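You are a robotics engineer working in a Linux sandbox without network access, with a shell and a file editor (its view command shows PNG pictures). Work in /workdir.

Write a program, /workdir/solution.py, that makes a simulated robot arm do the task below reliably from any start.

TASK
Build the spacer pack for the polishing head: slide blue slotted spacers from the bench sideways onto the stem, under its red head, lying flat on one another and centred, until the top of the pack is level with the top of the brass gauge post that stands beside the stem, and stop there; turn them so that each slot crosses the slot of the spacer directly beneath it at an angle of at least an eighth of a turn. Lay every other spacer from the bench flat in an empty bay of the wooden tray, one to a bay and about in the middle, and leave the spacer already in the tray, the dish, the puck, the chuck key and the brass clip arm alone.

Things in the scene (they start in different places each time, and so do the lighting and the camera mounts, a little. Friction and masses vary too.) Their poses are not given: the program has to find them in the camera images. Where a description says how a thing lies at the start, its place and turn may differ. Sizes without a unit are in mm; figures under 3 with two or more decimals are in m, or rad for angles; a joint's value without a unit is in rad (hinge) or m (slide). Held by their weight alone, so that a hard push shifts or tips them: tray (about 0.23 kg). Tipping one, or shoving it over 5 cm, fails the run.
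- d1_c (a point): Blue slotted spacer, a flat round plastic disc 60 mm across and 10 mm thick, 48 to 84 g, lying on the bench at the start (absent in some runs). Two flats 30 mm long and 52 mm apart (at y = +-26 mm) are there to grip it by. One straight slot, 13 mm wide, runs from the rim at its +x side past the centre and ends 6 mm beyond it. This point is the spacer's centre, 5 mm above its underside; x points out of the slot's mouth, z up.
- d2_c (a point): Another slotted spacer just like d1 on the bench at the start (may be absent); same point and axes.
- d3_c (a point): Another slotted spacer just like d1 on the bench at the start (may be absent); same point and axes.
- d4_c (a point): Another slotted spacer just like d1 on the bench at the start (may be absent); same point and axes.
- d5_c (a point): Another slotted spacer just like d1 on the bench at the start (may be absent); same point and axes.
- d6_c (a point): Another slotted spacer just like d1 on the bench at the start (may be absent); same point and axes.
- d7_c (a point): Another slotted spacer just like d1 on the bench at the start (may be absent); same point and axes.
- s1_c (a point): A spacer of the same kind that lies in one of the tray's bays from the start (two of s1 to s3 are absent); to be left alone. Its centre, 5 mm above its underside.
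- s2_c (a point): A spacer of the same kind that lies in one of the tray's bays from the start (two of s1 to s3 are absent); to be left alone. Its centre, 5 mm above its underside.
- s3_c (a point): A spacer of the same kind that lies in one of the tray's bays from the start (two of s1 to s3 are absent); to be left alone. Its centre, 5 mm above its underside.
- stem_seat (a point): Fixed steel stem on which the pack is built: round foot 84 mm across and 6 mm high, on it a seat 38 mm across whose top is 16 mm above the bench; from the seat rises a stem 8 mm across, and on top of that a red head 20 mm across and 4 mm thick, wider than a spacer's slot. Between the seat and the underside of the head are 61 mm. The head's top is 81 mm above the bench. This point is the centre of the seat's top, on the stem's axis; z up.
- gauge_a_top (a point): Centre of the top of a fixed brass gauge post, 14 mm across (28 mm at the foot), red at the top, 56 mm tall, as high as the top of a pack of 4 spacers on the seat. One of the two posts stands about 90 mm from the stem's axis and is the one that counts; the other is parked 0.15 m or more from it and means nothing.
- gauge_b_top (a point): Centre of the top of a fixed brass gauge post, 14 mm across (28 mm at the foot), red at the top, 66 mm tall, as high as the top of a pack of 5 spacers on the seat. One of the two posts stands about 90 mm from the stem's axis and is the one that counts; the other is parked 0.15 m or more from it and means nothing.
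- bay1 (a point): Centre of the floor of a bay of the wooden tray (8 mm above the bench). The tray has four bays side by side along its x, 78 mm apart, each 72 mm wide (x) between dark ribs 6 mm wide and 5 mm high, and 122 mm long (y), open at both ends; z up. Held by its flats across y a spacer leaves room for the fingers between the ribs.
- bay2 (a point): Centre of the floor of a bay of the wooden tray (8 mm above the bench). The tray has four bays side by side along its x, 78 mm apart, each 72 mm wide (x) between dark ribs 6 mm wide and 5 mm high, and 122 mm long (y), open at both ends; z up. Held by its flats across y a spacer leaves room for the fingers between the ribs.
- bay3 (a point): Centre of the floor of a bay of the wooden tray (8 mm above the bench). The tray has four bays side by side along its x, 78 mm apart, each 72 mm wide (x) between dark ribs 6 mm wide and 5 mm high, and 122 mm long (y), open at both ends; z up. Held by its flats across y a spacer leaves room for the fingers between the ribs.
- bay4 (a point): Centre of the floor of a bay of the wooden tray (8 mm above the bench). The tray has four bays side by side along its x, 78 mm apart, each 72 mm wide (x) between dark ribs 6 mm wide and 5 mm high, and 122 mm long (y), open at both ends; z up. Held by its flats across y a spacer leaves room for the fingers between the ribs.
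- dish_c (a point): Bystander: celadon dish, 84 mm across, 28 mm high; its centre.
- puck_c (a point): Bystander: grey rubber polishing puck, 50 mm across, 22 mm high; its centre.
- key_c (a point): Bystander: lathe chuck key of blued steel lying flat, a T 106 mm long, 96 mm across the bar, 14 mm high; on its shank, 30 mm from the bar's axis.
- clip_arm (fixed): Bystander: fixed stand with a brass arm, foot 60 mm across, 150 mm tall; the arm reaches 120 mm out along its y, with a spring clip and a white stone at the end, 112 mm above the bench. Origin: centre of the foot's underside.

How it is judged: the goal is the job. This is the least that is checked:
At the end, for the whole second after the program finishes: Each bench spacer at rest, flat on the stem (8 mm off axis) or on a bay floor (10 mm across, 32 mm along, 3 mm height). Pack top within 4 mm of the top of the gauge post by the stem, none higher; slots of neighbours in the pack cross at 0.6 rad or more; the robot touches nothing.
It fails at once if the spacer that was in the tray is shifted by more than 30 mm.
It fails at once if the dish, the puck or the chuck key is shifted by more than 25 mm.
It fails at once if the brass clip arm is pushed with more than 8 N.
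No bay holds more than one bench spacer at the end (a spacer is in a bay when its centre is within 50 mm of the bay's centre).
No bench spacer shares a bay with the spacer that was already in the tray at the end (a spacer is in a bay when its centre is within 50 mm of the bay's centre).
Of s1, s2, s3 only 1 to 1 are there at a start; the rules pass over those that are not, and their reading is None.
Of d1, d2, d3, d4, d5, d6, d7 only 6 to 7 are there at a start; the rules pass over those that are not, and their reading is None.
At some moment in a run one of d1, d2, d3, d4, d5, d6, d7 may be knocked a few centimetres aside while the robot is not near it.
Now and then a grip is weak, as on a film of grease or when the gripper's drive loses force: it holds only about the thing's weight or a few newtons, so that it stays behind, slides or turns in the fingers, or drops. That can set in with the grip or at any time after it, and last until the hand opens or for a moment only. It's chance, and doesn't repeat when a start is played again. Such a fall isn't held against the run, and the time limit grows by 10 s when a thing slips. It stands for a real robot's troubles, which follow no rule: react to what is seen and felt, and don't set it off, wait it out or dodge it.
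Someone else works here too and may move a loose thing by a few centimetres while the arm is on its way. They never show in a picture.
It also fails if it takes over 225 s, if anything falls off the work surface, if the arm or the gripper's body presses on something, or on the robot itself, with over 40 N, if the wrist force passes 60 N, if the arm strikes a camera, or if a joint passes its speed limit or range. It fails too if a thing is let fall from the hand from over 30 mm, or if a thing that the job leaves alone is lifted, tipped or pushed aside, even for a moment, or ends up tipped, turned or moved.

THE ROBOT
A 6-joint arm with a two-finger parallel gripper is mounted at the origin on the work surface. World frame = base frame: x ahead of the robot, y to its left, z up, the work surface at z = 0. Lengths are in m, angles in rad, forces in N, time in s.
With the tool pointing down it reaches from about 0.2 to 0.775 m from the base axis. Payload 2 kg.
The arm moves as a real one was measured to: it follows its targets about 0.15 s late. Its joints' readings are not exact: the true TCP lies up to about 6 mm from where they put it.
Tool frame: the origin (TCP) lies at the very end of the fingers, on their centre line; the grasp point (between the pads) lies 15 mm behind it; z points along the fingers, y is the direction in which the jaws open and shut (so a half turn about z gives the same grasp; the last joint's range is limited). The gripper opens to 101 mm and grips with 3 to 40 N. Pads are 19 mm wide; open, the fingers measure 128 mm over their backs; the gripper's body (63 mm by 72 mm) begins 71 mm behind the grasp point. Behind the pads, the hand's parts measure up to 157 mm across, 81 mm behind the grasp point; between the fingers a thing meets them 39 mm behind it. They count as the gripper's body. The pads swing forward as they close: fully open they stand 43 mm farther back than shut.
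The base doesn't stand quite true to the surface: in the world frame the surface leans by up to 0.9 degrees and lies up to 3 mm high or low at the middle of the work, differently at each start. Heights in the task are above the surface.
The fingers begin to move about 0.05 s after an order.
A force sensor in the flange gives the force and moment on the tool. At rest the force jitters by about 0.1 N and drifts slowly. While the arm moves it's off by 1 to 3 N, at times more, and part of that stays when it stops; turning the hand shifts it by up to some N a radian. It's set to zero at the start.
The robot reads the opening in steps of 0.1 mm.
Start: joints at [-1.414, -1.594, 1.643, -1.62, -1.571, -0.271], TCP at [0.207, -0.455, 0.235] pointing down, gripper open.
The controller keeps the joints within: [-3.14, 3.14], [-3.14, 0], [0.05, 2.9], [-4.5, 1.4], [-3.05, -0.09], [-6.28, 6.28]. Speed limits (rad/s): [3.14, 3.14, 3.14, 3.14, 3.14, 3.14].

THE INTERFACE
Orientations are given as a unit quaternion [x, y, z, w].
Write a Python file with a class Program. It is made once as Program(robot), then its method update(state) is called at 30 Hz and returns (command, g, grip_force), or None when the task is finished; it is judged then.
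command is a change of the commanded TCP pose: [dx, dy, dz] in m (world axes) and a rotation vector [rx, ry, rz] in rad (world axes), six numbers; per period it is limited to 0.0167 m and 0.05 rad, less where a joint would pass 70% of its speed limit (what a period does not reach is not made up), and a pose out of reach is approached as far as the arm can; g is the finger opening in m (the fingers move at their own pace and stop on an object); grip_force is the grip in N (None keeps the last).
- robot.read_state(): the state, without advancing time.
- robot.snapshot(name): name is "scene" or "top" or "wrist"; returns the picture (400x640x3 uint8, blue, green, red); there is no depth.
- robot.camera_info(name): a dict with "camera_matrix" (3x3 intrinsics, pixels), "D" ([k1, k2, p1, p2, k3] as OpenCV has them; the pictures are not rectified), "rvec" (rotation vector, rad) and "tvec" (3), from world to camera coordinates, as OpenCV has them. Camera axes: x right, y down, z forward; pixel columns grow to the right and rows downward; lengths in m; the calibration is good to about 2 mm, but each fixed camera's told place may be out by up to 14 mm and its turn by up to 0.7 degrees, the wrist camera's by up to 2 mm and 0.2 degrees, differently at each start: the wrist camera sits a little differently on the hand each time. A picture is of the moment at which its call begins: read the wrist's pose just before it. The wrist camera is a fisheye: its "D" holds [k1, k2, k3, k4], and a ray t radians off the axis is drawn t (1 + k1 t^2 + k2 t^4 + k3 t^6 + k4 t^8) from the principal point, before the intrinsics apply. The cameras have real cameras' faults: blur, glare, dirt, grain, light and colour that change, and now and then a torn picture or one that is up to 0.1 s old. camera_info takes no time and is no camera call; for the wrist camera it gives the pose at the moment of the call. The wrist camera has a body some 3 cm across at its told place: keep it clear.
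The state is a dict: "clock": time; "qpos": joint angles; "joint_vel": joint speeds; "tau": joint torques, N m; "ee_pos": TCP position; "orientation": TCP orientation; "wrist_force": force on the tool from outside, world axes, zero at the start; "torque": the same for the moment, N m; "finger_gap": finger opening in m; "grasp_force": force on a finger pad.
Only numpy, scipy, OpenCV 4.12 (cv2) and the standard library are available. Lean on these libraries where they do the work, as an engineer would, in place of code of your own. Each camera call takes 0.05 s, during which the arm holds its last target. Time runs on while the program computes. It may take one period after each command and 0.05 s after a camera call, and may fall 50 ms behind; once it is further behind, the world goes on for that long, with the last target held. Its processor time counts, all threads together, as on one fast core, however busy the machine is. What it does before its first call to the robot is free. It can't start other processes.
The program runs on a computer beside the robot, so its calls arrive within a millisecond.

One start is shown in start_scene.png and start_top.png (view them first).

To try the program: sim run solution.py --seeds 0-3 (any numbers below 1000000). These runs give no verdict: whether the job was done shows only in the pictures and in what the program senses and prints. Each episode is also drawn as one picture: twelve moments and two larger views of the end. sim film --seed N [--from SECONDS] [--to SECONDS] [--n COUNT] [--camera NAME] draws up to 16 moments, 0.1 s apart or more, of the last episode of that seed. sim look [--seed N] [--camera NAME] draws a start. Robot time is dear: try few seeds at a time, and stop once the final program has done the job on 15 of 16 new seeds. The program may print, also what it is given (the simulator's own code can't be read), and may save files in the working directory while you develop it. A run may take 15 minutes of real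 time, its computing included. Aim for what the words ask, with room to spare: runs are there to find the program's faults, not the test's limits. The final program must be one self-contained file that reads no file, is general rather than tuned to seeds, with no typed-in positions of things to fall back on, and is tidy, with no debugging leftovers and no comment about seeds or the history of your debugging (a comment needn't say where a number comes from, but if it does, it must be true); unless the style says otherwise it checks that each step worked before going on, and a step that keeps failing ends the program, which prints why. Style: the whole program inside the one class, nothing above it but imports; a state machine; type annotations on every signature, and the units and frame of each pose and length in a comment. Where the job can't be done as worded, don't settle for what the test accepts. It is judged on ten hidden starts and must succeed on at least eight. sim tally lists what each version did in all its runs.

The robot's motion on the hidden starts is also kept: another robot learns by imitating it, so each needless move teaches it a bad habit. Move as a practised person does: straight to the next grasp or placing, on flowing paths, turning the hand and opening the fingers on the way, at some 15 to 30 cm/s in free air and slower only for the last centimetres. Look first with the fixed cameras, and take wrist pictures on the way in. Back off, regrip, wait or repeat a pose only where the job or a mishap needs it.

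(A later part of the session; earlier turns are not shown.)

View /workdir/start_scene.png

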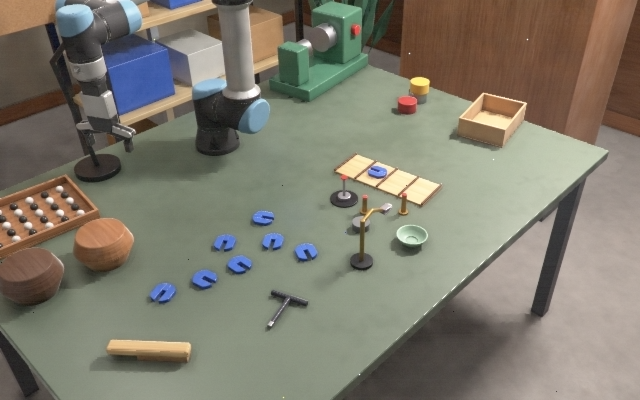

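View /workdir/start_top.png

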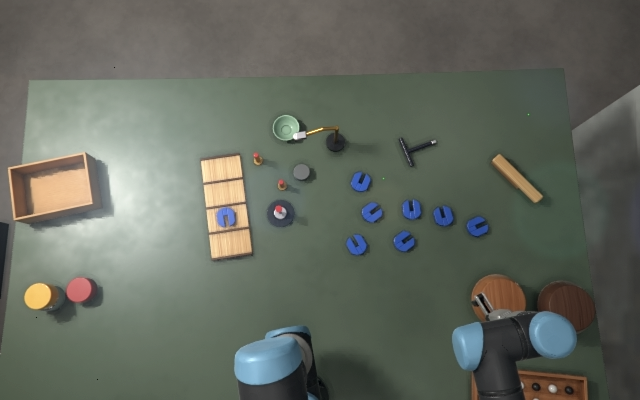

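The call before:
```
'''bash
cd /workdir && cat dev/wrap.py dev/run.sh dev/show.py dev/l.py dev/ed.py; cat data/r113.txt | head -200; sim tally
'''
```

```text

import pickle as _pk, os as _os, time as _tm
np.set_printoptions(precision=1,suppress=True,linewidth=200)
_Base=Program
def _f(p): return '['+' '.join('%.1f'%v for v in np.r_[p[:3]*1e3,np.degrees(p[3:])])+']'
class Program(_Base):
    def __init__(s,robot):
        s.L=[];s.V=[];s.T=[];s.cur='survey'
        super().__init__(robot)
        s.tag='%.5f'%abs(sum(robot.camera_info('top')['tvec']))
        print('TAG',s.tag)
        for k,fn in list(s.states.items()): s.states[k]=s.wrap(k,fn)
    def say(s,*a): s.T.append('%.2f '%s.now['clock']+' '.join(str(x) for x in a))
    def wrap(s,k,fn):
        def g():
            s.cur=k; s.say('==',k,'aim',_f(s.aim),'err',_f(s.trail[-1]-s.aim),'grip',getattr(s.grip,'kind',None),'held',None if s.held is None else _f(s.held),'gap %.1f gf %.1f'%(s.now['finger_gap']*1e3,s.now['grasp_force']), 'grasped',{k:v for k,v in vars(s.grasped).items() if k in ('shaken','askew')})
            r=yield from fn()
            if r not in ('choose','feel','reach','grasp','thread','stow','lower','release','verify','done'): s.say('-> ',r)
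            return r
        return g
    def _lies_right(s,sp):
        r=super()._lies_right(sp); s.say('LIES',r,s.job,'off %.1f'%(1e3*np.linalg.norm(sp.pose[:2]-s.rest[:2])),_f(sp.pose)); return r
    def _pack_bulge(s,v):
        r=super()._pack_bulge(v); s.say('BULGE #%d'%(len(s.V)-1),v.name,len(s.pack),r and '%.0f %.1f'%(np.degrees(r[0]),r[1]*1e3)); return r
    def _retry(s,why,state):
        s.say('RETRY',why,state); return super()._retry(why,state)
    def _look(s,name,count=1):
        v=super()._look(name,count); d={k:x for k,x in vars(v).items() if k!='tints'}; d['image']=v.image.astype(np.uint8); d['t']=s.now['clock']; d['state']=s.cur; d['fits']=[]; d['eye']=v.eye.copy()
        d['held']=None if s.held is None else s.held.copy()
        s.V.append(d); return v
    def _fit(s,view,thing,guess,spread,*a,**k):
        r=super()._fit(view,thing,guess,spread,*a,**k)
        s.V[-1]['fits'].append((thing,guess.copy(),spread,view.turn,view.eye,None if r is None else r.pose.copy(),None if r is None else r.support))
        s.say('   fit #%d'%(len(s.V)-1),thing,'None' if r is None else _f(r.pose)+' sup %.2f shown %.2f'%(r.support,r.shown))
        return r
    def _fuse(s,view,fit,track,pose,z):
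        super()._fuse(view,fit,track,pose,z); s.say('      fused',_f(pose),s._sure(track,.1),'zprior %.1f %.1f'%(z[0]*1e3,z[1]*1e3))
    def _find_tray(s,views,*a):
        r=super()._find_tray(views,*a); s.say('   tray',views[0].name,_f(r[0]),'%.2f'%r[1]); return r
    def update(s,st):
        t=_tm.process_time()
        try: r=super().update(st)
        except Exception:
            import traceback; print(traceback.format_exc()); r=None
        s.L.append(dict(st=st,aim=s.aim.copy(),sent=s.sent.copy(),g=s.opening,state=s.cur,cpu=_tm.process_time()-t,grip=s.trail[-1].copy()))
        if r is None or st['clock']>130:
            for n in ('top','scene'): s._look(n)
            rays=np.reshape(s.post_rays,(-1,4))
            if len(rays)>2:
                a=rays-rays.mean(0); print('post rays',len(rays),'spread %.2f'%np.linalg.norm(rays[:,2:].std(0)),'h=%.1f'%(81+1e3*(a[:,:2]*a[:,2:]).sum()/(a[:,2:]**2).sum()),s._pack_size())
            S=np.reshape(s.soundings,(-1,4)); print('soundings',S[:,0],'res',(S[:,3]-S[:,:3]@np.linalg.lstsq(S[:,:3],S[:,3])[0])*1e3,'pack yaw',np.degrees([p.pose[5] for p in s.pack]).round(),'off',np.array([1e3*np.linalg.norm(p.pose[:2]-s.stem[:2]) for p in s.pack]))
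            for d in s.V: d['image']=cv2.imencode('.jpg',d['image'],[cv2.IMWRITE_JPEG_QUALITY,97,cv2.IMWRITE_JPEG_SAMPLING_FACTOR,cv2.IMWRITE_JPEG_SAMPLING_FACTOR_444])[1]
            _pk.dump(dict(L=s.L,V=s.V,stem=getattr(s,'stem',None),tray=getattr(s,'tray',None),pack=[p.pose for p in s.pack],clutter=s.clutter),open('/workdir/data/run_%s.pkl'%s.tag,'wb')); open('/workdir/data/run_%s.txt'%s.tag,'w').write('\n'.join(s.T)+'\n')
            return None
        return r
#!/bin/bash
cd /workdir; cat solution.py dev/wrap.py $2 > dev/dbg.py
sim run dev/dbg.py --seeds $1 > data/out.txt 2>&1
awk '/^seed [0-9]+:/{gsub(":","",$2); s=$2} /TAG/{print s,$2}' data/out.txt | while read s t; do mv data/run_$t.pkl data/r$s.pkl; mv data/run_$t.txt data/r$s.txt; done
grep -v -E "TAG|printed:" data/out.txt
import sys,pickle,numpy as np,cv2
sys.path.insert(0,'/workdir')
from solution import Program
from types import SimpleNamespace as NS
P=Program.__new__(Program); P._build_models()
def load(sd):
    d=pickle.load(open(f'/workdir/data/r{sd}.pkl','rb'))
    for v in d['V']: v['image']=cv2.imdecode(v['image'],1)
    return d
def view(v):
    w=NS(**v); w.image=v['image'].astype(np.float32); w.tints={}; return w
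if __name__=='__main__':
    d=load(sys.argv[1]); ims=[]
    for k in sys.argv[2:]:
        v=d['V'][int(k)]; im=v['image'].copy()
        if v['name']=='wrist': im=cv2.convertScaleAbs(im,alpha=1.4)
        for thing,guess,spread,turn,eye,pose,sup in v['fits']:
            if pose is None: continue
            M=P._matrix(pose); pts=P.outlines[thing].points@M[:3,:3].T+M[:3,3]
            for u in P._project(NS(eye=eye,turn=turn,lens=v['lens']),pts): cv2.circle(im,tuple(np.int32(u.round())),1,(0,255,255),-1)
        cv2.putText(im,'#%s %.1f %s'%(k,v['t'],v['state']),(5,15),0,.5,(0,0,255),1); ims.append(im)
    while len(ims)%2: ims.append(ims[0]*0)
    cv2.imwrite('/workdir/pics/m0.png',np.vstack([np.hstack(ims[i:i+2]) for i in range(0,len(ims),2)]))
import sys,pickle,numpy as np
np.set_printoptions(precision=1,suppress=True,linewidth=200)
d=pickle.load(open(f'/workdir/data/r{sys.argv[1]}.pkl','rb'))
for a,b in zip(sys.argv[2::2],sys.argv[3::2]):
  for l in d['L']:
    st=l['st']
    if float(a)<=st['clock']<=float(b): print('%.2f %-8s'%(st['clock'],l['state']),l['grip'][:3]*1e3,'aim',l['aim'][:3]*1e3,'gap %.1f gf %.1f'%(st['finger_gap']*1e3,st['grasp_force']),st['wrist_force'])
  print()
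s=open('/workdir/solution.py').read()
def rep(a,b):
    global s
    assert s.count(a)==1,(s.count(a),a)
    s=s.replace(a,b)
def between(a,b,new):
    global s
    assert s.count(a)==1,(s.count(a),a)
    i=s.index(a); j=s.index(b,i); s=s[:i]+new+s[j:]
def save(): open('/workdir/solution.py','w').write(s)
0.03    tray top [475.9 255.5 8.0 0.0 0.0 5.0] 1.38
0.03 == choose aim [208.1 -456.4 244.0 -0.0 10.0 -65.5] err [-0.0 0.0 -0.0 0.0 0.0 0.0] grip None held None gap 100.8 gf 0.0 grasped {}
0.03 == reach aim [208.1 -456.4 244.0 -0.0 10.0 -65.5] err [-0.0 0.0 -0.0 0.0 0.0 0.0] grip None held None gap 100.8 gf 0.0 grasped {}
0.03    fit #2 spacer [430.0 -336.9 7.3 -0.1 0.3 41.9] sup 0.89 shown 1.00
0.03       fused [430.7 -336.2 5.8 -0.1 0.3 41.9] False zprior 5.0 5.9
0.87    fit #3 spacer [432.0 -334.6 3.7 0.1 -0.0 42.7] sup 0.89 shown 1.00
0.87       fused [431.1 -335.6 5.2 -0.0 0.1 42.3] True zprior 5.0 5.9
1.08    fit #4 spacer [431.7 -334.7 4.8 -0.2 -0.1 42.9] sup 0.93 shown 1.00
1.08       fused [431.7 -335.0 4.2 -0.1 0.1 42.4] True zprior 5.0 5.9
1.30    fit #5 spacer [433.5 -333.0 1.6 -0.1 0.4 43.1] sup 0.94 shown 1.00
1.30       fused [433.0 -333.8 2.2 -0.1 0.2 42.6] True zprior 5.0 5.9
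1.52    fit #6 spacer [433.8 -332.6 1.9 -0.5 0.0 43.4] sup 0.94 shown 1.00
1.52       fused [433.7 -333.1 1.4 -0.2 0.1 42.7] True zprior 5.0 5.9
1.73    fit #7 spacer [434.1 -332.9 4.1 -0.3 0.2 42.8] sup 0.99 shown 1.00
1.73       fused [434.4 -332.4 0.6 -0.2 0.1 42.7] True zprior 5.0 5.9
1.95    fit #8 spacer [434.5 -332.8 5.2 -0.1 -0.0 42.8] sup 0.99 shown 0.94
1.95       fused [434.8 -332.1 0.6 -0.2 0.1 42.7] True zprior 5.0 5.9
2.17    fit #9 spacer [434.8 -332.9 7.4 -0.2 0.0 43.4] sup 1.00 shown 0.92
2.17       fused [434.9 -332.1 1.4 -0.2 0.1 42.8] True zprior 5.0 5.9
2.38    fit #10 spacer [435.3 -332.4 7.6 -0.2 -0.0 43.2] sup 1.00 shown 1.00
2.38       fused [435.1 -332.1 2.2 -0.2 0.1 43.0] True zprior 5.0 5.9
2.60    fit #11 spacer [435.5 -332.0 9.9 -0.0 0.2 42.9] sup 0.98 shown 1.00
2.60       fused [435.0 -332.0 3.4 -0.2 0.1 43.0] True zprior 5.0 5.9
2.82    fit #12 spacer [435.5 -331.3 10.0 -0.1 0.3 42.8] sup 1.00 shown 1.00
2.82       fused [435.0 -331.7 4.4 -0.2 0.1 43.1] True zprior 5.0 5.9
3.03    fit #13 spacer [437.4 -329.0 4.3 0.1 -0.2 43.5] sup 0.84 shown 1.00
3.03       fused [435.7 -330.5 2.5 -0.1 0.0 43.1] True zprior 5.0 5.8
3.25    fit #14 spacer [435.2 -330.3 9.6 0.0 0.2 42.5] sup 0.98 shown 1.00
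3.25       fused [434.7 -331.1 6.2 -0.1 0.1 42.9] True zprior 5.0 5.8
3.47    fit #15 spacer [435.4 -329.8 7.3 -0.0 -0.5 42.4] sup 1.00 shown 1.00
3.47       fused [434.9 -330.6 5.6 -0.1 -0.0 42.9] True zprior 5.0 5.8
3.68    fit #16 spacer [435.0 -330.1 8.9 -0.1 0.1 42.5] sup 0.98 shown 1.00
3.68       fused [434.9 -330.5 6.8 -0.1 0.0 42.8] True zprior 5.0 5.8
3.90    fit #17 spacer [435.1 -330.0 9.0 -0.1 0.1 42.6] sup 0.99 shown 0.88
3.90       fused [434.9 -330.3 7.6 -0.0 0.0 42.7] True zprior 5.0 5.8
4.12 == feel aim [434.9 -330.3 7.7 0.0 -0.0 42.7] err [-0.0 -0.1 5.2 0.0 -0.0 0.1] grip 0 held None gap 66.0 gf 0.0 grasped {}
5.05 == grasp aim [434.9 -330.3 8.7 0.0 -0.0 42.7] err [0.0 -0.0 -7.6 -0.0 -0.0 -0.0] grip 0 held None gap 66.0 gf 1.5 grasped {}
5.52 == thread aim [434.9 -330.3 8.7 0.0 -0.0 42.7] err [0.1 -0.1 0.1 -0.0 0.0 0.0] grip 0 held [0.0 0.0 -0.2 0.0 -0.0 -0.0] gap 51.3 gf 18.2 grasped {'shaken': False, 'askew': 0}
6.62    fit #18 held [0.3 -0.8 -0.2 0.0 0.0 0.0] sup 0.95 shown 1.00
6.83    fit #19 held [0.3 -0.8 -0.2 0.0 0.0 0.0] sup 0.97 shown 1.00
7.05    fit #20 held [0.1 -0.8 -0.2 0.0 0.0 0.0] sup 0.92 shown 1.00
7.27    fit #21 held [0.1 -0.8 -0.2 0.0 0.0 0.0] sup 0.95 shown 1.00
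7.48    fit #22 held [-0.1 -0.7 -0.2 0.0 0.0 -0.0] sup 0.69 shown 1.00
7.48    fit #22 head [513.4 38.5 83.1 -0.0 -0.0 -0.0] sup 1.00 shown 0.50
7.70    fit #23 held [0.1 -0.9 -0.2 0.0 -0.0 0.0] sup 0.77 shown 1.00
7.70    fit #23 head [512.5 37.9 80.9 -0.0 -0.0 -0.0] sup 1.00 shown 1.00
7.70       fused [512.4 37.8 83.4 -0.0 -0.0 -0.0] False zprior 83.6 2.9
7.92    fit #24 head [512.4 37.8 81.1 -0.0 -0.0 -0.0] sup 1.00 shown 1.00
7.92       fused [512.4 37.8 83.2 -0.0 -0.0 -0.0] True zprior 83.6 2.9
8.13    fit #25 head [512.0 37.6 83.4 -0.0 0.0 -0.0] sup 1.00 shown 1.00
8.13       fused [512.3 37.8 83.8 -0.0 -0.0 -0.0] True zprior 83.5 2.9
8.35    fit #26 head [511.8 37.5 84.1 -0.0 0.0 -0.0] sup 1.00 shown 1.00
8.35       fused [512.2 37.7 84.9 -0.0 0.0 0.0] True zprior 83.5 2.9
8.87 == lower aim [511.6 38.2 34.5 -0.0 0.0 43.4] err [-4.3 -4.0 -0.1 0.0 0.0 0.0] grip 0 held [0.1 -0.8 -0.2 0.0 -0.0 -0.0] gap 51.3 gf 18.3 grasped {'shaken': False, 'askew': 0}
9.67 == release aim [511.6 38.2 26.5 -0.0 0.0 43.4] err [0.2 -0.0 -0.2 -0.0 -0.0 -0.0] grip 0 held [0.1 -0.8 -0.2 0.0 -0.0 -0.0] gap 51.3 gf 19.3 grasped {'shaken': False, 'askew': 0}
9.83    fit #29 spacer [512.8 37.8 26.9 0.0 0.0 43.1] sup 0.96 shown 0.84
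9.83    fit #29 spacer [513.0 38.0 27.0 -0.0 -0.0 -136.3] sup 0.71 shown 0.86
9.83 LIES True pack off 0.6 [512.8 37.8 25.9 0.0 0.0 43.4]
9.83 == choose aim [511.6 38.2 26.5 -0.0 0.0 43.4] err [-0.0 0.0 -0.5 0.0 -0.0 0.0] grip 0 held None gap 64.7 gf 0.0 grasped {'shaken': False, 'askew': 0}
9.83 == reach aim [511.6 38.2 26.5 -0.0 0.0 43.4] err [-0.0 0.0 -0.5 0.0 -0.0 0.0] grip 0 held None gap 64.7 gf 0.0 grasped {'shaken': False, 'askew': 0}
11.02    fit #30 head [512.5 35.0 85.2 0.0 0.0 -0.0] sup 1.00 shown 1.00
11.02       fused [512.6 34.7 85.9 0.0 0.0 0.0] False zprior 85.9 0.2
11.02    fit #30 spacer [452.5 -51.1 9.7 -0.2 -0.0 -10.1] sup 0.99 shown 0.87
11.02       fused [452.5 -51.1 9.6 -0.2 -0.0 -10.1] False zprior 9.6 0.2
11.23    fit #31 head [512.5 34.2 85.5 0.0 0.0 -0.0] sup 0.97 shown 1.00
11.23       fused [512.6 34.3 85.9 0.0 0.0 -0.0] True zprior 85.9 0.2
11.23    fit #31 spacer [452.2 -51.7 9.9 0.1 -0.2 -9.8] sup 1.00 shown 0.95
11.23       fused [452.2 -51.5 9.6 -0.0 -0.1 -10.0] True zprior 9.6 0.2
11.45    fit #32 head [512.5 33.7 85.9 -0.0 0.0 0.0] sup 0.94 shown 1.00
11.45       fused [512.5 34.0 85.9 -0.0 0.0 -0.0] True zprior 85.9 0.2
11.45    fit #32 spacer [452.1 -51.8 10.0 -0.1 0.1 -9.6] sup 1.00 shown 1.00
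11.45       fused [452.1 -51.7 9.6 -0.1 -0.1 -9.9] True zprior 9.6 0.2
11.67    fit #33 head [512.6 33.4 86.8 0.0 0.0 -0.0] sup 0.75 shown 1.00
11.67       fused [512.5 34.0 85.9 0.0 0.0 -0.0] True zprior 85.9 0.2
11.67    fit #33 spacer [452.2 -51.8 10.3 -0.0 0.0 -9.6] sup 1.00 shown 1.00
11.67       fused [452.0 -51.7 9.6 -0.1 -0.0 -9.8] True zprior 9.6 0.2
11.88    fit #34 head [512.7 32.7 87.5 0.0 0.0 -0.0] sup 0.95 shown 0.61
11.88    fit #34 spacer [452.3 -51.8 10.5 -0.1 0.1 -9.2] sup 1.00 shown 0.93
11.88       fused [452.0 -51.7 9.6 -0.1 -0.0 -9.7] True zprior 9.6 0.2
12.17 == grasp aim [452.0 -51.7 9.6 0.0 -0.0 -9.7] err [0.0 -0.0 5.3 0.0 0.0 -0.0] grip 0 held None gap 66.0 gf 0.0 grasped {'shaken': False, 'askew': 0}
12.17 BULGE #35 top 1 43 -0.2
12.58 == thread aim [452.0 -51.7 9.6 0.0 -0.0 -9.7] err [0.2 -0.1 0.3 -0.0 -0.0 0.0] grip 0 held [-0.3 -0.8 -0.4 0.0 0.0 0.0] gap 51.3 gf 17.6 grasped {'shaken': False, 'askew': 0}
12.75    fit #36 held [0.2 -0.7 -0.4 0.0 0.0 0.0] sup 1.00 shown 1.00
12.97    fit #37 held [0.3 -0.8 -0.4 0.0 0.0 -0.0] sup 1.00 shown 1.00
12.97    fit #37 head [512.7 32.8 87.7 0.0 0.0 0.0] sup 1.00 shown 0.61
13.18    fit #38 held [0.3 -0.8 -0.4 0.0 0.0 -0.0] sup 0.98 shown 1.00
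13.18    fit #38 head [512.4 34.4 85.9 -0.0 -0.0 0.0] sup 1.00 shown 1.00
13.18       fused [512.4 34.4 85.9 -0.0 -0.0 0.0] False zprior 85.9 0.2
13.40    fit #39 held [0.3 -0.8 -0.4 0.0 0.0 0.0] sup 0.97 shown 1.00
13.40    fit #39 head [512.1 35.0 85.4 -0.0 -0.0 0.0] sup 1.00 shown 1.00
13.40       fused [512.2 34.5 85.9 -0.0 -0.0 0.0] True zprior 85.9 0.2
13.62    fit #40 held [0.1 -0.8 -0.4 0.0 0.0 0.0] sup 1.00 shown 1.00
13.62    fit #40 head [512.8 34.7 86.1 -0.0 -0.0 -0.0] sup 1.00 shown 1.00
13.62       fused [512.5 34.3 85.9 -0.0 -0.0 0.0] True zprior 85.9 0.2
13.83    fit #41 held [0.1 -0.9 -0.4 0.0 0.0 0.0] sup 1.00 shown 1.00
13.83    fit #41 head [512.4 34.3 85.9 0.0 -0.0 0.0] sup 1.00 shown 1.00
13.83       fused [512.5 34.3 85.9 -0.0 -0.0 0.0] True zprior 85.9 0.2
14.05    fit #42 head [512.2 34.1 85.9 0.0 0.0 -0.0] sup 1.00 shown 1.00
14.05       fused [512.3 34.2 85.9 -0.0 -0.0 0.0] True zprior 85.9 0.2
14.27    fit #43 head [512.1 34.2 86.1 0.0 0.0 -0.0] sup 1.00 shown 1.00
14.27       fused [512.3 34.2 85.9 -0.0 -0.0 0.0] True zprior 85.9 0.2
14.48    fit #44 head [511.9 34.3 86.0 0.0 0.0 -0.0] sup 1.00 shown 1.00
14.48       fused [512.2 34.2 86.0 -0.0 -0.0 0.0] True zprior 85.9 0.2
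14.93 == lower aim [512.4 35.0 42.8 -0.0 -0.0 -24.4] err [-5.2 2.4 -0.1 -0.0 0.0 -0.0] grip 0 held [0.1 -0.8 -0.4 0.0 0.0 0.0] gap 51.3 gf 18.4 grasped {'shaken': False, 'askew': 0}
15.57 == release aim [512.4 35.0 36.8 -0.0 -0.0 -24.4] err [-0.1 0.0 -0.2 -0.0 0.0 0.0] grip 0 held [0.1 -0.8 -0.4 0.0 0.0 0.0] gap 51.3 gf 18.9 grasped {'shaken': False, 'askew': 0}
15.73    fit #47 spacer [513.0 33.9 37.4 0.0 -0.0 -24.3] sup 0.81 shown 0.87
15.73    fit #47 spacer [512.8 33.8 37.2 -0.0 0.0 154.6] sup 0.76 shown 0.84
15.73 LIES True pack off 0.8 [513.0 33.9 36.0 0.0 0.0 -24.4]
15.73 == choose aim [512.4 35.0 36.8 -0.0 -0.0 -24.4] err [-0.0 0.0 -0.5 -0.0 0.0 -0.0] grip 0 held None gap 64.7 gf 0.0 grasped {'shaken': False, 'askew': 0}
15.73 == reach aim [512.4 35.0 36.8 -0.0 -0.0 -24.4] err [-0.0 0.0 -0.5 -0.0 0.0 -0.0] grip 0 held None gap 64.7 gf 0.0 grasped {'shaken': False, 'askew': 0}
15.95    fit #48 head [512.2 34.1 85.9 0.0 0.0 -0.0] sup 1.00 shown 1.00
15.95    fit #48 post [609.7 35.3 61.8 0.0 -0.0 0.0] sup 1.00 shown 1.00
15.95       fused [512.3 34.1 86.0 0.0 0.0 -0.0] False zprior 86.0 0.2
15.95    fit #48 spacer [560.1 -90.5 13.4 0.0 0.1 38.0] sup 0.75 shown 0.84
15.95       fused [559.8 -92.3 9.7 -0.1 0.1 38.1] False zprior 9.7 0.2
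16.17    fit #49 head [512.0 34.2 85.7 -0.0 0.0 0.0] sup 1.00 shown 1.00
16.17    fit #49 post [609.5 35.1 61.6 0.0 0.0 0.0] sup 1.00 shown 1.00
16.17       fused [512.2 34.1 86.0 0.0 0.0 -0.0] True zprior 86.0 0.2
16.17    fit #49 spacer [559.9 -91.9 12.0 -0.2 -0.1 38.4] sup 0.86 shown 0.92
16.17       fused [559.7 -92.5 9.7 -0.2 0.0 38.3] True zprior 9.7 0.2
16.38    fit #50 head [512.1 34.6 85.7 -0.0 0.0 0.0] sup 1.00 shown 1.00
16.38    fit #50 post [609.1 35.1 61.5 0.0 -0.0 0.0] sup 1.00 shown 1.00
16.38       fused [512.2 34.3 86.0 -0.0 0.0 0.0] True zprior 86.0 0.2
16.38    fit #50 spacer [560.5 -92.2 10.9 -0.3 -0.2 38.9] sup 0.96 shown 1.00
16.38       fused [559.9 -92.4 9.7 -0.2 -0.0 38.4] True zprior 9.7 0.2
16.60    fit #51 spacer [560.5 -91.6 10.8 -0.0 0.1 38.6] sup 0.98 shown 1.00
16.60       fused [560.2 -92.1 9.7 -0.1 -0.0 38.5] True zprior 9.7 0.2
16.82    fit #52 spacer [560.5 -90.8 10.5 0.0 -0.2 38.3] sup 0.99 shown 1.00
16.82       fused [560.4 -91.5 9.7 -0.1 -0.0 38.4] True zprior 9.7 0.2
17.03    fit #53 head [513.2 36.0 86.2 -0.0 0.0 0.0] sup 1.00 shown 1.00
17.03    fit #53 post [607.6 37.7 61.6 0.0 -0.0 0.0] sup 1.00 shown 1.00
17.03       fused [512.8 35.3 86.0 -0.0 0.0 0.1] True zprior 86.0 0.2
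17.03    fit #53 spacer [560.4 -89.9 10.7 0.1 -0.1 37.9] sup 1.00 shown 0.88
17.03       fused [560.5 -90.8 9.7 -0.1 -0.1 38.4] True zprior 9.7 0.2
17.25    fit #54 head [513.2 36.4 86.3 -0.0 0.0 0.0] sup 1.00 shown 1.00
17.25    fit #54 post [607.1 38.6 61.6 0.0 0.0 0.0] sup 1.00 shown 1.00
17.25       fused [513.0 35.8 86.0 -0.0 0.0 0.0] True zprior 86.0 0.2
17.25    fit #54 spacer [560.2 -89.2 10.3 -0.0 -0.0 37.7] sup 1.00 shown 0.94
17.25       fused [560.4 -90.1 9.8 -0.1 -0.1 38.3] True zprior 9.7 0.2
17.47    fit #55 head [513.1 36.6 86.5 0.0 0.0 0.0] sup 1.00 shown 1.00
17.47       fused [513.0 36.3 86.0 0.0 0.0 0.0] True zprior 86.0 0.2
17.47    fit #55 spacer [559.9 -88.8 9.6 0.0 0.1 38.3] sup 0.99 shown 1.00
17.47       fused [560.0 -89.2 9.8 -0.1 -0.0 38.2] True zprior 9.7 0.2
17.68    fit #56 head [513.2 36.7 86.8 0.0 0.0 0.0] sup 1.00 shown 1.00
17.68       fused [512.9 36.7 86.0 0.0 0.0 -0.0] True zprior 86.0 0.2
17.68    fit #56 spacer [560.0 -88.4 10.3 0.1 0.1 38.3] sup 1.00 shown 1.00
17.68       fused [559.9 -88.9 9.8 -0.0 -0.0 38.2] True zprior 9.7 0.2
17.90    fit #57 head [513.4 36.5 86.7 0.0 0.0 -0.0] sup 0.96 shown 0.75
17.90    fit #57 spacer [560.1 -88.2 10.3 -0.1 -0.1 38.4] sup 1.00 shown 1.00
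17.90       fused [559.9 -88.7 9.7 -0.0 -0.0 38.2] True zprior 9.7 0.2
18.12    fit #58 spacer [560.0 -88.1 9.8 -0.1 -0.0 38.5] sup 0.99 shown 1.00
18.12       fused [559.9 -88.5 9.7 0.0 -0.0 38.2] True zprior 9.7 0.2
18.47 == grasp aim [559.9 -88.5 9.8 0.0 -0.0 38.2] err [-0.0 -0.0 5.7 0.0 0.0 0.0] grip 0 held None gap 66.0 gf 0.0 grasped {'shaken': False, 'askew': 0}
18.47 BULGE #59 top 2 -24 0.6
18.88 == thread aim [559.9 -88.5 9.8 0.0 -0.0 38.2] err [0.2 -0.1 0.3 -0.0 -0.0 -0.0] grip 0 held [-0.1 -0.8 -0.4 0.0 0.0 0.0] gap 51.3 gf 17.9 grasped {'shaken': False, 'askew': 0}
19.15    fit #60 held [0.3 -0.9 -0.4 0.0 0.0 -0.0] sup 0.98 shown 1.00
19.37    fit #61 held [5.8 -0.7 -0.4 0.0 0.0 0.0] sup 0.82 shown 0.86
19.37    fit #61 held [1.5 -0.7 -5.5 0.0 -6.8 0.0] sup 0.94 shown 1.00
19.58    fit #62 held [5.9 -0.5 -0.4 0.0 0.0 0.0] sup 0.84 shown 0.86
19.58    fit #62 held [2.1 -0.6 -4.1 0.0 -7.5 -0.0] sup 0.97 shown 1.00
19.58    fit #62 head [512.7 37.3 86.6 0.0 0.0 -0.0] sup 1.00 shown 1.00
19.58       fused [512.4 37.6 86.0 0.0 0.0 -0.0] False zprior 86.0 0.2
19.80    fit #63 held [5.8 -0.5 -0.4 0.0 0.0 0.0] sup 0.84 shown 0.86
19.80    fit #63 held [1.9 -0.6 -5.0 0.0 -5.9 0.0] sup 0.97 shown 1.00
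19.80    fit #63 head [511.9 37.8 86.4 0.0 0.0 -0.0] sup 1.00 shown 1.00
19.80       fused [512.1 37.7 86.0 0.0 0.0 -0.0] True zprior 86.0 0.2
20.02    fit #64 held [5.8 -0.6 -0.4 0.0 0.0 0.0] sup 0.84 shown 0.86
20.02    fit #64 held [2.3 -0.6 -4.1 0.0 -6.6 -0.0] sup 0.98 shown 1.00
20.02    fit #64 head [511.5 38.2 86.4 0.0 0.0 -0.0] sup 1.00 shown 1.00
20.02       fused [511.8 37.9 86.0 0.0 0.0 -0.0] True zprior 86.0 0.2
20.23    fit #65 held [5.8 -0.6 -0.4 0.0 0.0 0.0] sup 0.80 shown 0.91
20.23    fit #65 held [1.6 -0.5 -5.8 0.0 -4.7 0.0] sup 0.95 shown 1.00
20.23    fit #65 head [512.0 37.8 86.0 0.0 -0.0 -0.0] sup 1.00 shown 1.00
20.23       fused [512.0 37.8 86.0 0.0 0.0 -0.0] True zprior 86.0 0.2
20.45    fit #66 head [512.3 37.9 86.0 -0.0 0.0 0.0] sup 1.00 shown 1.00
20.45       fused [512.1 37.8 86.0 0.0 0.0 -0.0] True zprior 86.0 0.2
20.67    fit #67 head [512.4 38.0 86.1 -0.0 0.0 0.0] sup 1.00 shown 1.00
20.67       fused [512.2 37.8 86.0 0.0 0.0 -0.0] True zprior 86.0 0.2
20.88    fit #68 head [512.3 38.0 86.3 -0.0 0.0 -0.0] sup 1.00 shown 1.00
20.88    fit #68 post [612.0 36.5 61.9 -0.0 0.0 -0.0] sup 0.94 shown 0.67
20.88       fused [512.2 37.9 86.0 0.0 0.0 -0.0] True zprior 86.0 0.2
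21.30 == lower aim [507.5 34.5 52.9 -0.0 -0.0 43.9] err [-3.8 -4.3 0.5 -0.1 -0.0 -0.0] grip 0 held [5.7 -0.8 -0.4 0.0 0.0 0.0] gap 49.1 gf 17.2 grasped {'shaken': True, 'askew': 0}
21.30 == release aim [507.5 34.5 53.6 -0.0 -0.0 43.9] err [-3.8 -4.3 -0.2 -0.1 -0.0 -0.0] grip 0 held [5.7 -0.8 -0.4 0.0 0.0 0.0] gap 49.1 gf 17.2 grasped {'shaken': True, 'askew': 0}
21.47    fit #71 spacer [505.9 31.5 46.0 -0.0 0.0 44.6] sup 0.87 shown 0.89
21.47    fit #72 spacer [505.9 31.6 46.1 0.0 0.0 44.4] sup 0.84 shown 0.89
21.47 LIES False pack off 8.8 [505.9 31.6 46.0 0.0 0.0 43.9]
21.47 RETRY a spacer did not come to lie right recover
21.47 ->  recover
21.47 == recover aim [507.5 34.5 53.6 -0.0 -0.0 43.9] err [-0.9 -0.8 -0.2 -0.0 -0.0 0.0] grip 0 held None gap 62.6 gf 0.0 grasped {'shaken': True, 'askew': 0}
21.87 == choose aim [507.5 34.5 53.6 -0.0 -0.0 43.9] err [0.0 -0.0 -0.0 -0.0 -0.0 0.0] grip 0 held None gap 66.0 gf 0.0 grasped {'shaken': True, 'askew': 0}
21.87 == reach aim [507.5 34.5 53.6 -0.0 -0.0 43.9] err [0.0 -0.0 -0.0 -0.0 -0.0 0.0] grip 0 held None gap 66.0 gf 0.0 grasped {'shaken': True, 'askew': 0}
21.87    fit #75 head [512.4 38.3 86.3 -0.0 0.0 0.0] sup 1.00 shown 1.00
21.87    fit #75 post [610.6 34.8 61.7 -0.0 -0.0 0.0] sup 1.00 shown 1.00
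21.87       fused [512.3 38.2 86.0 -0.0 0.0 -0.0] False zprior 86.0 0.2
21.87    fit #75 spacer [506.2 31.9 47.2 0.5 -1.4 44.3] sup 0.87 shown 0.73
21.87       fused [505.8 31.5 45.8 0.5 -1.3 44.3] False zprior 10.0 20.0
22.18    fit #76 head [512.4 38.3 86.2 -0.0 0.0 0.0] sup 1.00 shown 1.00
22.18    fit #76 post [610.6 34.8 61.7 -0.0 -0.0 0.0] sup 1.00 shown 1.00
22.18       fused [512.3 38.2 86.0 -0.0 0.0 -0.0] True zprior 86.0 0.2
22.18    fit #76 spacer [506.1 31.8 46.6 0.3 -1.0 44.4] sup 0.83 shown 0.78
version 1, dev/probe.py: 2 runs, on seeds 0-1; peak wrist force 0 N, highest fall 0 mm, largest shift of a thing to be left alone 0 mm
version 2, dev/probe.py: 24 runs, on seeds 0-23; peak wrist force 0 N, highest fall 0 mm, largest shift of a thing to be left alone 0 mm
version 3, dev/explore.py: 1 runs, on seeds 1; peak wrist force 51 N, highest fall 0 mm, largest shift of a thing to be left alone 0 mm
version 4, dev/dbg.py: 1 runs, on seeds 1; peak wrist force 11 N, highest fall 0 mm, largest shift of a thing to be left alone 0 mm
version 5, dev/dbg.py: 2 runs, on seeds 2-3; peak wrist force 12 N, highest fall 0 mm, largest shift of a thing to be left alone 4 mm
version 6, dev/dbg.py: 4 runs, on seeds 0,2-3,11; peak wrist force 14 N, highest fall 32 mm, largest shift of a thing to be left alone 0 mm
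version 7, dev/dbg.py: 4 runs, on seeds 0,2,4-5; peak wrist force 18 N, highest fall 0 mm, largest shift of a thing to be left alone 0 mm
version 8, dev/dbg.py: 4 runs, on seeds 5,110,113,137; peak wrist force 54 N, highest fall 0 mm, largest shift of a thing to be left alone 0 mm
The program as it stands hasn't run.
```

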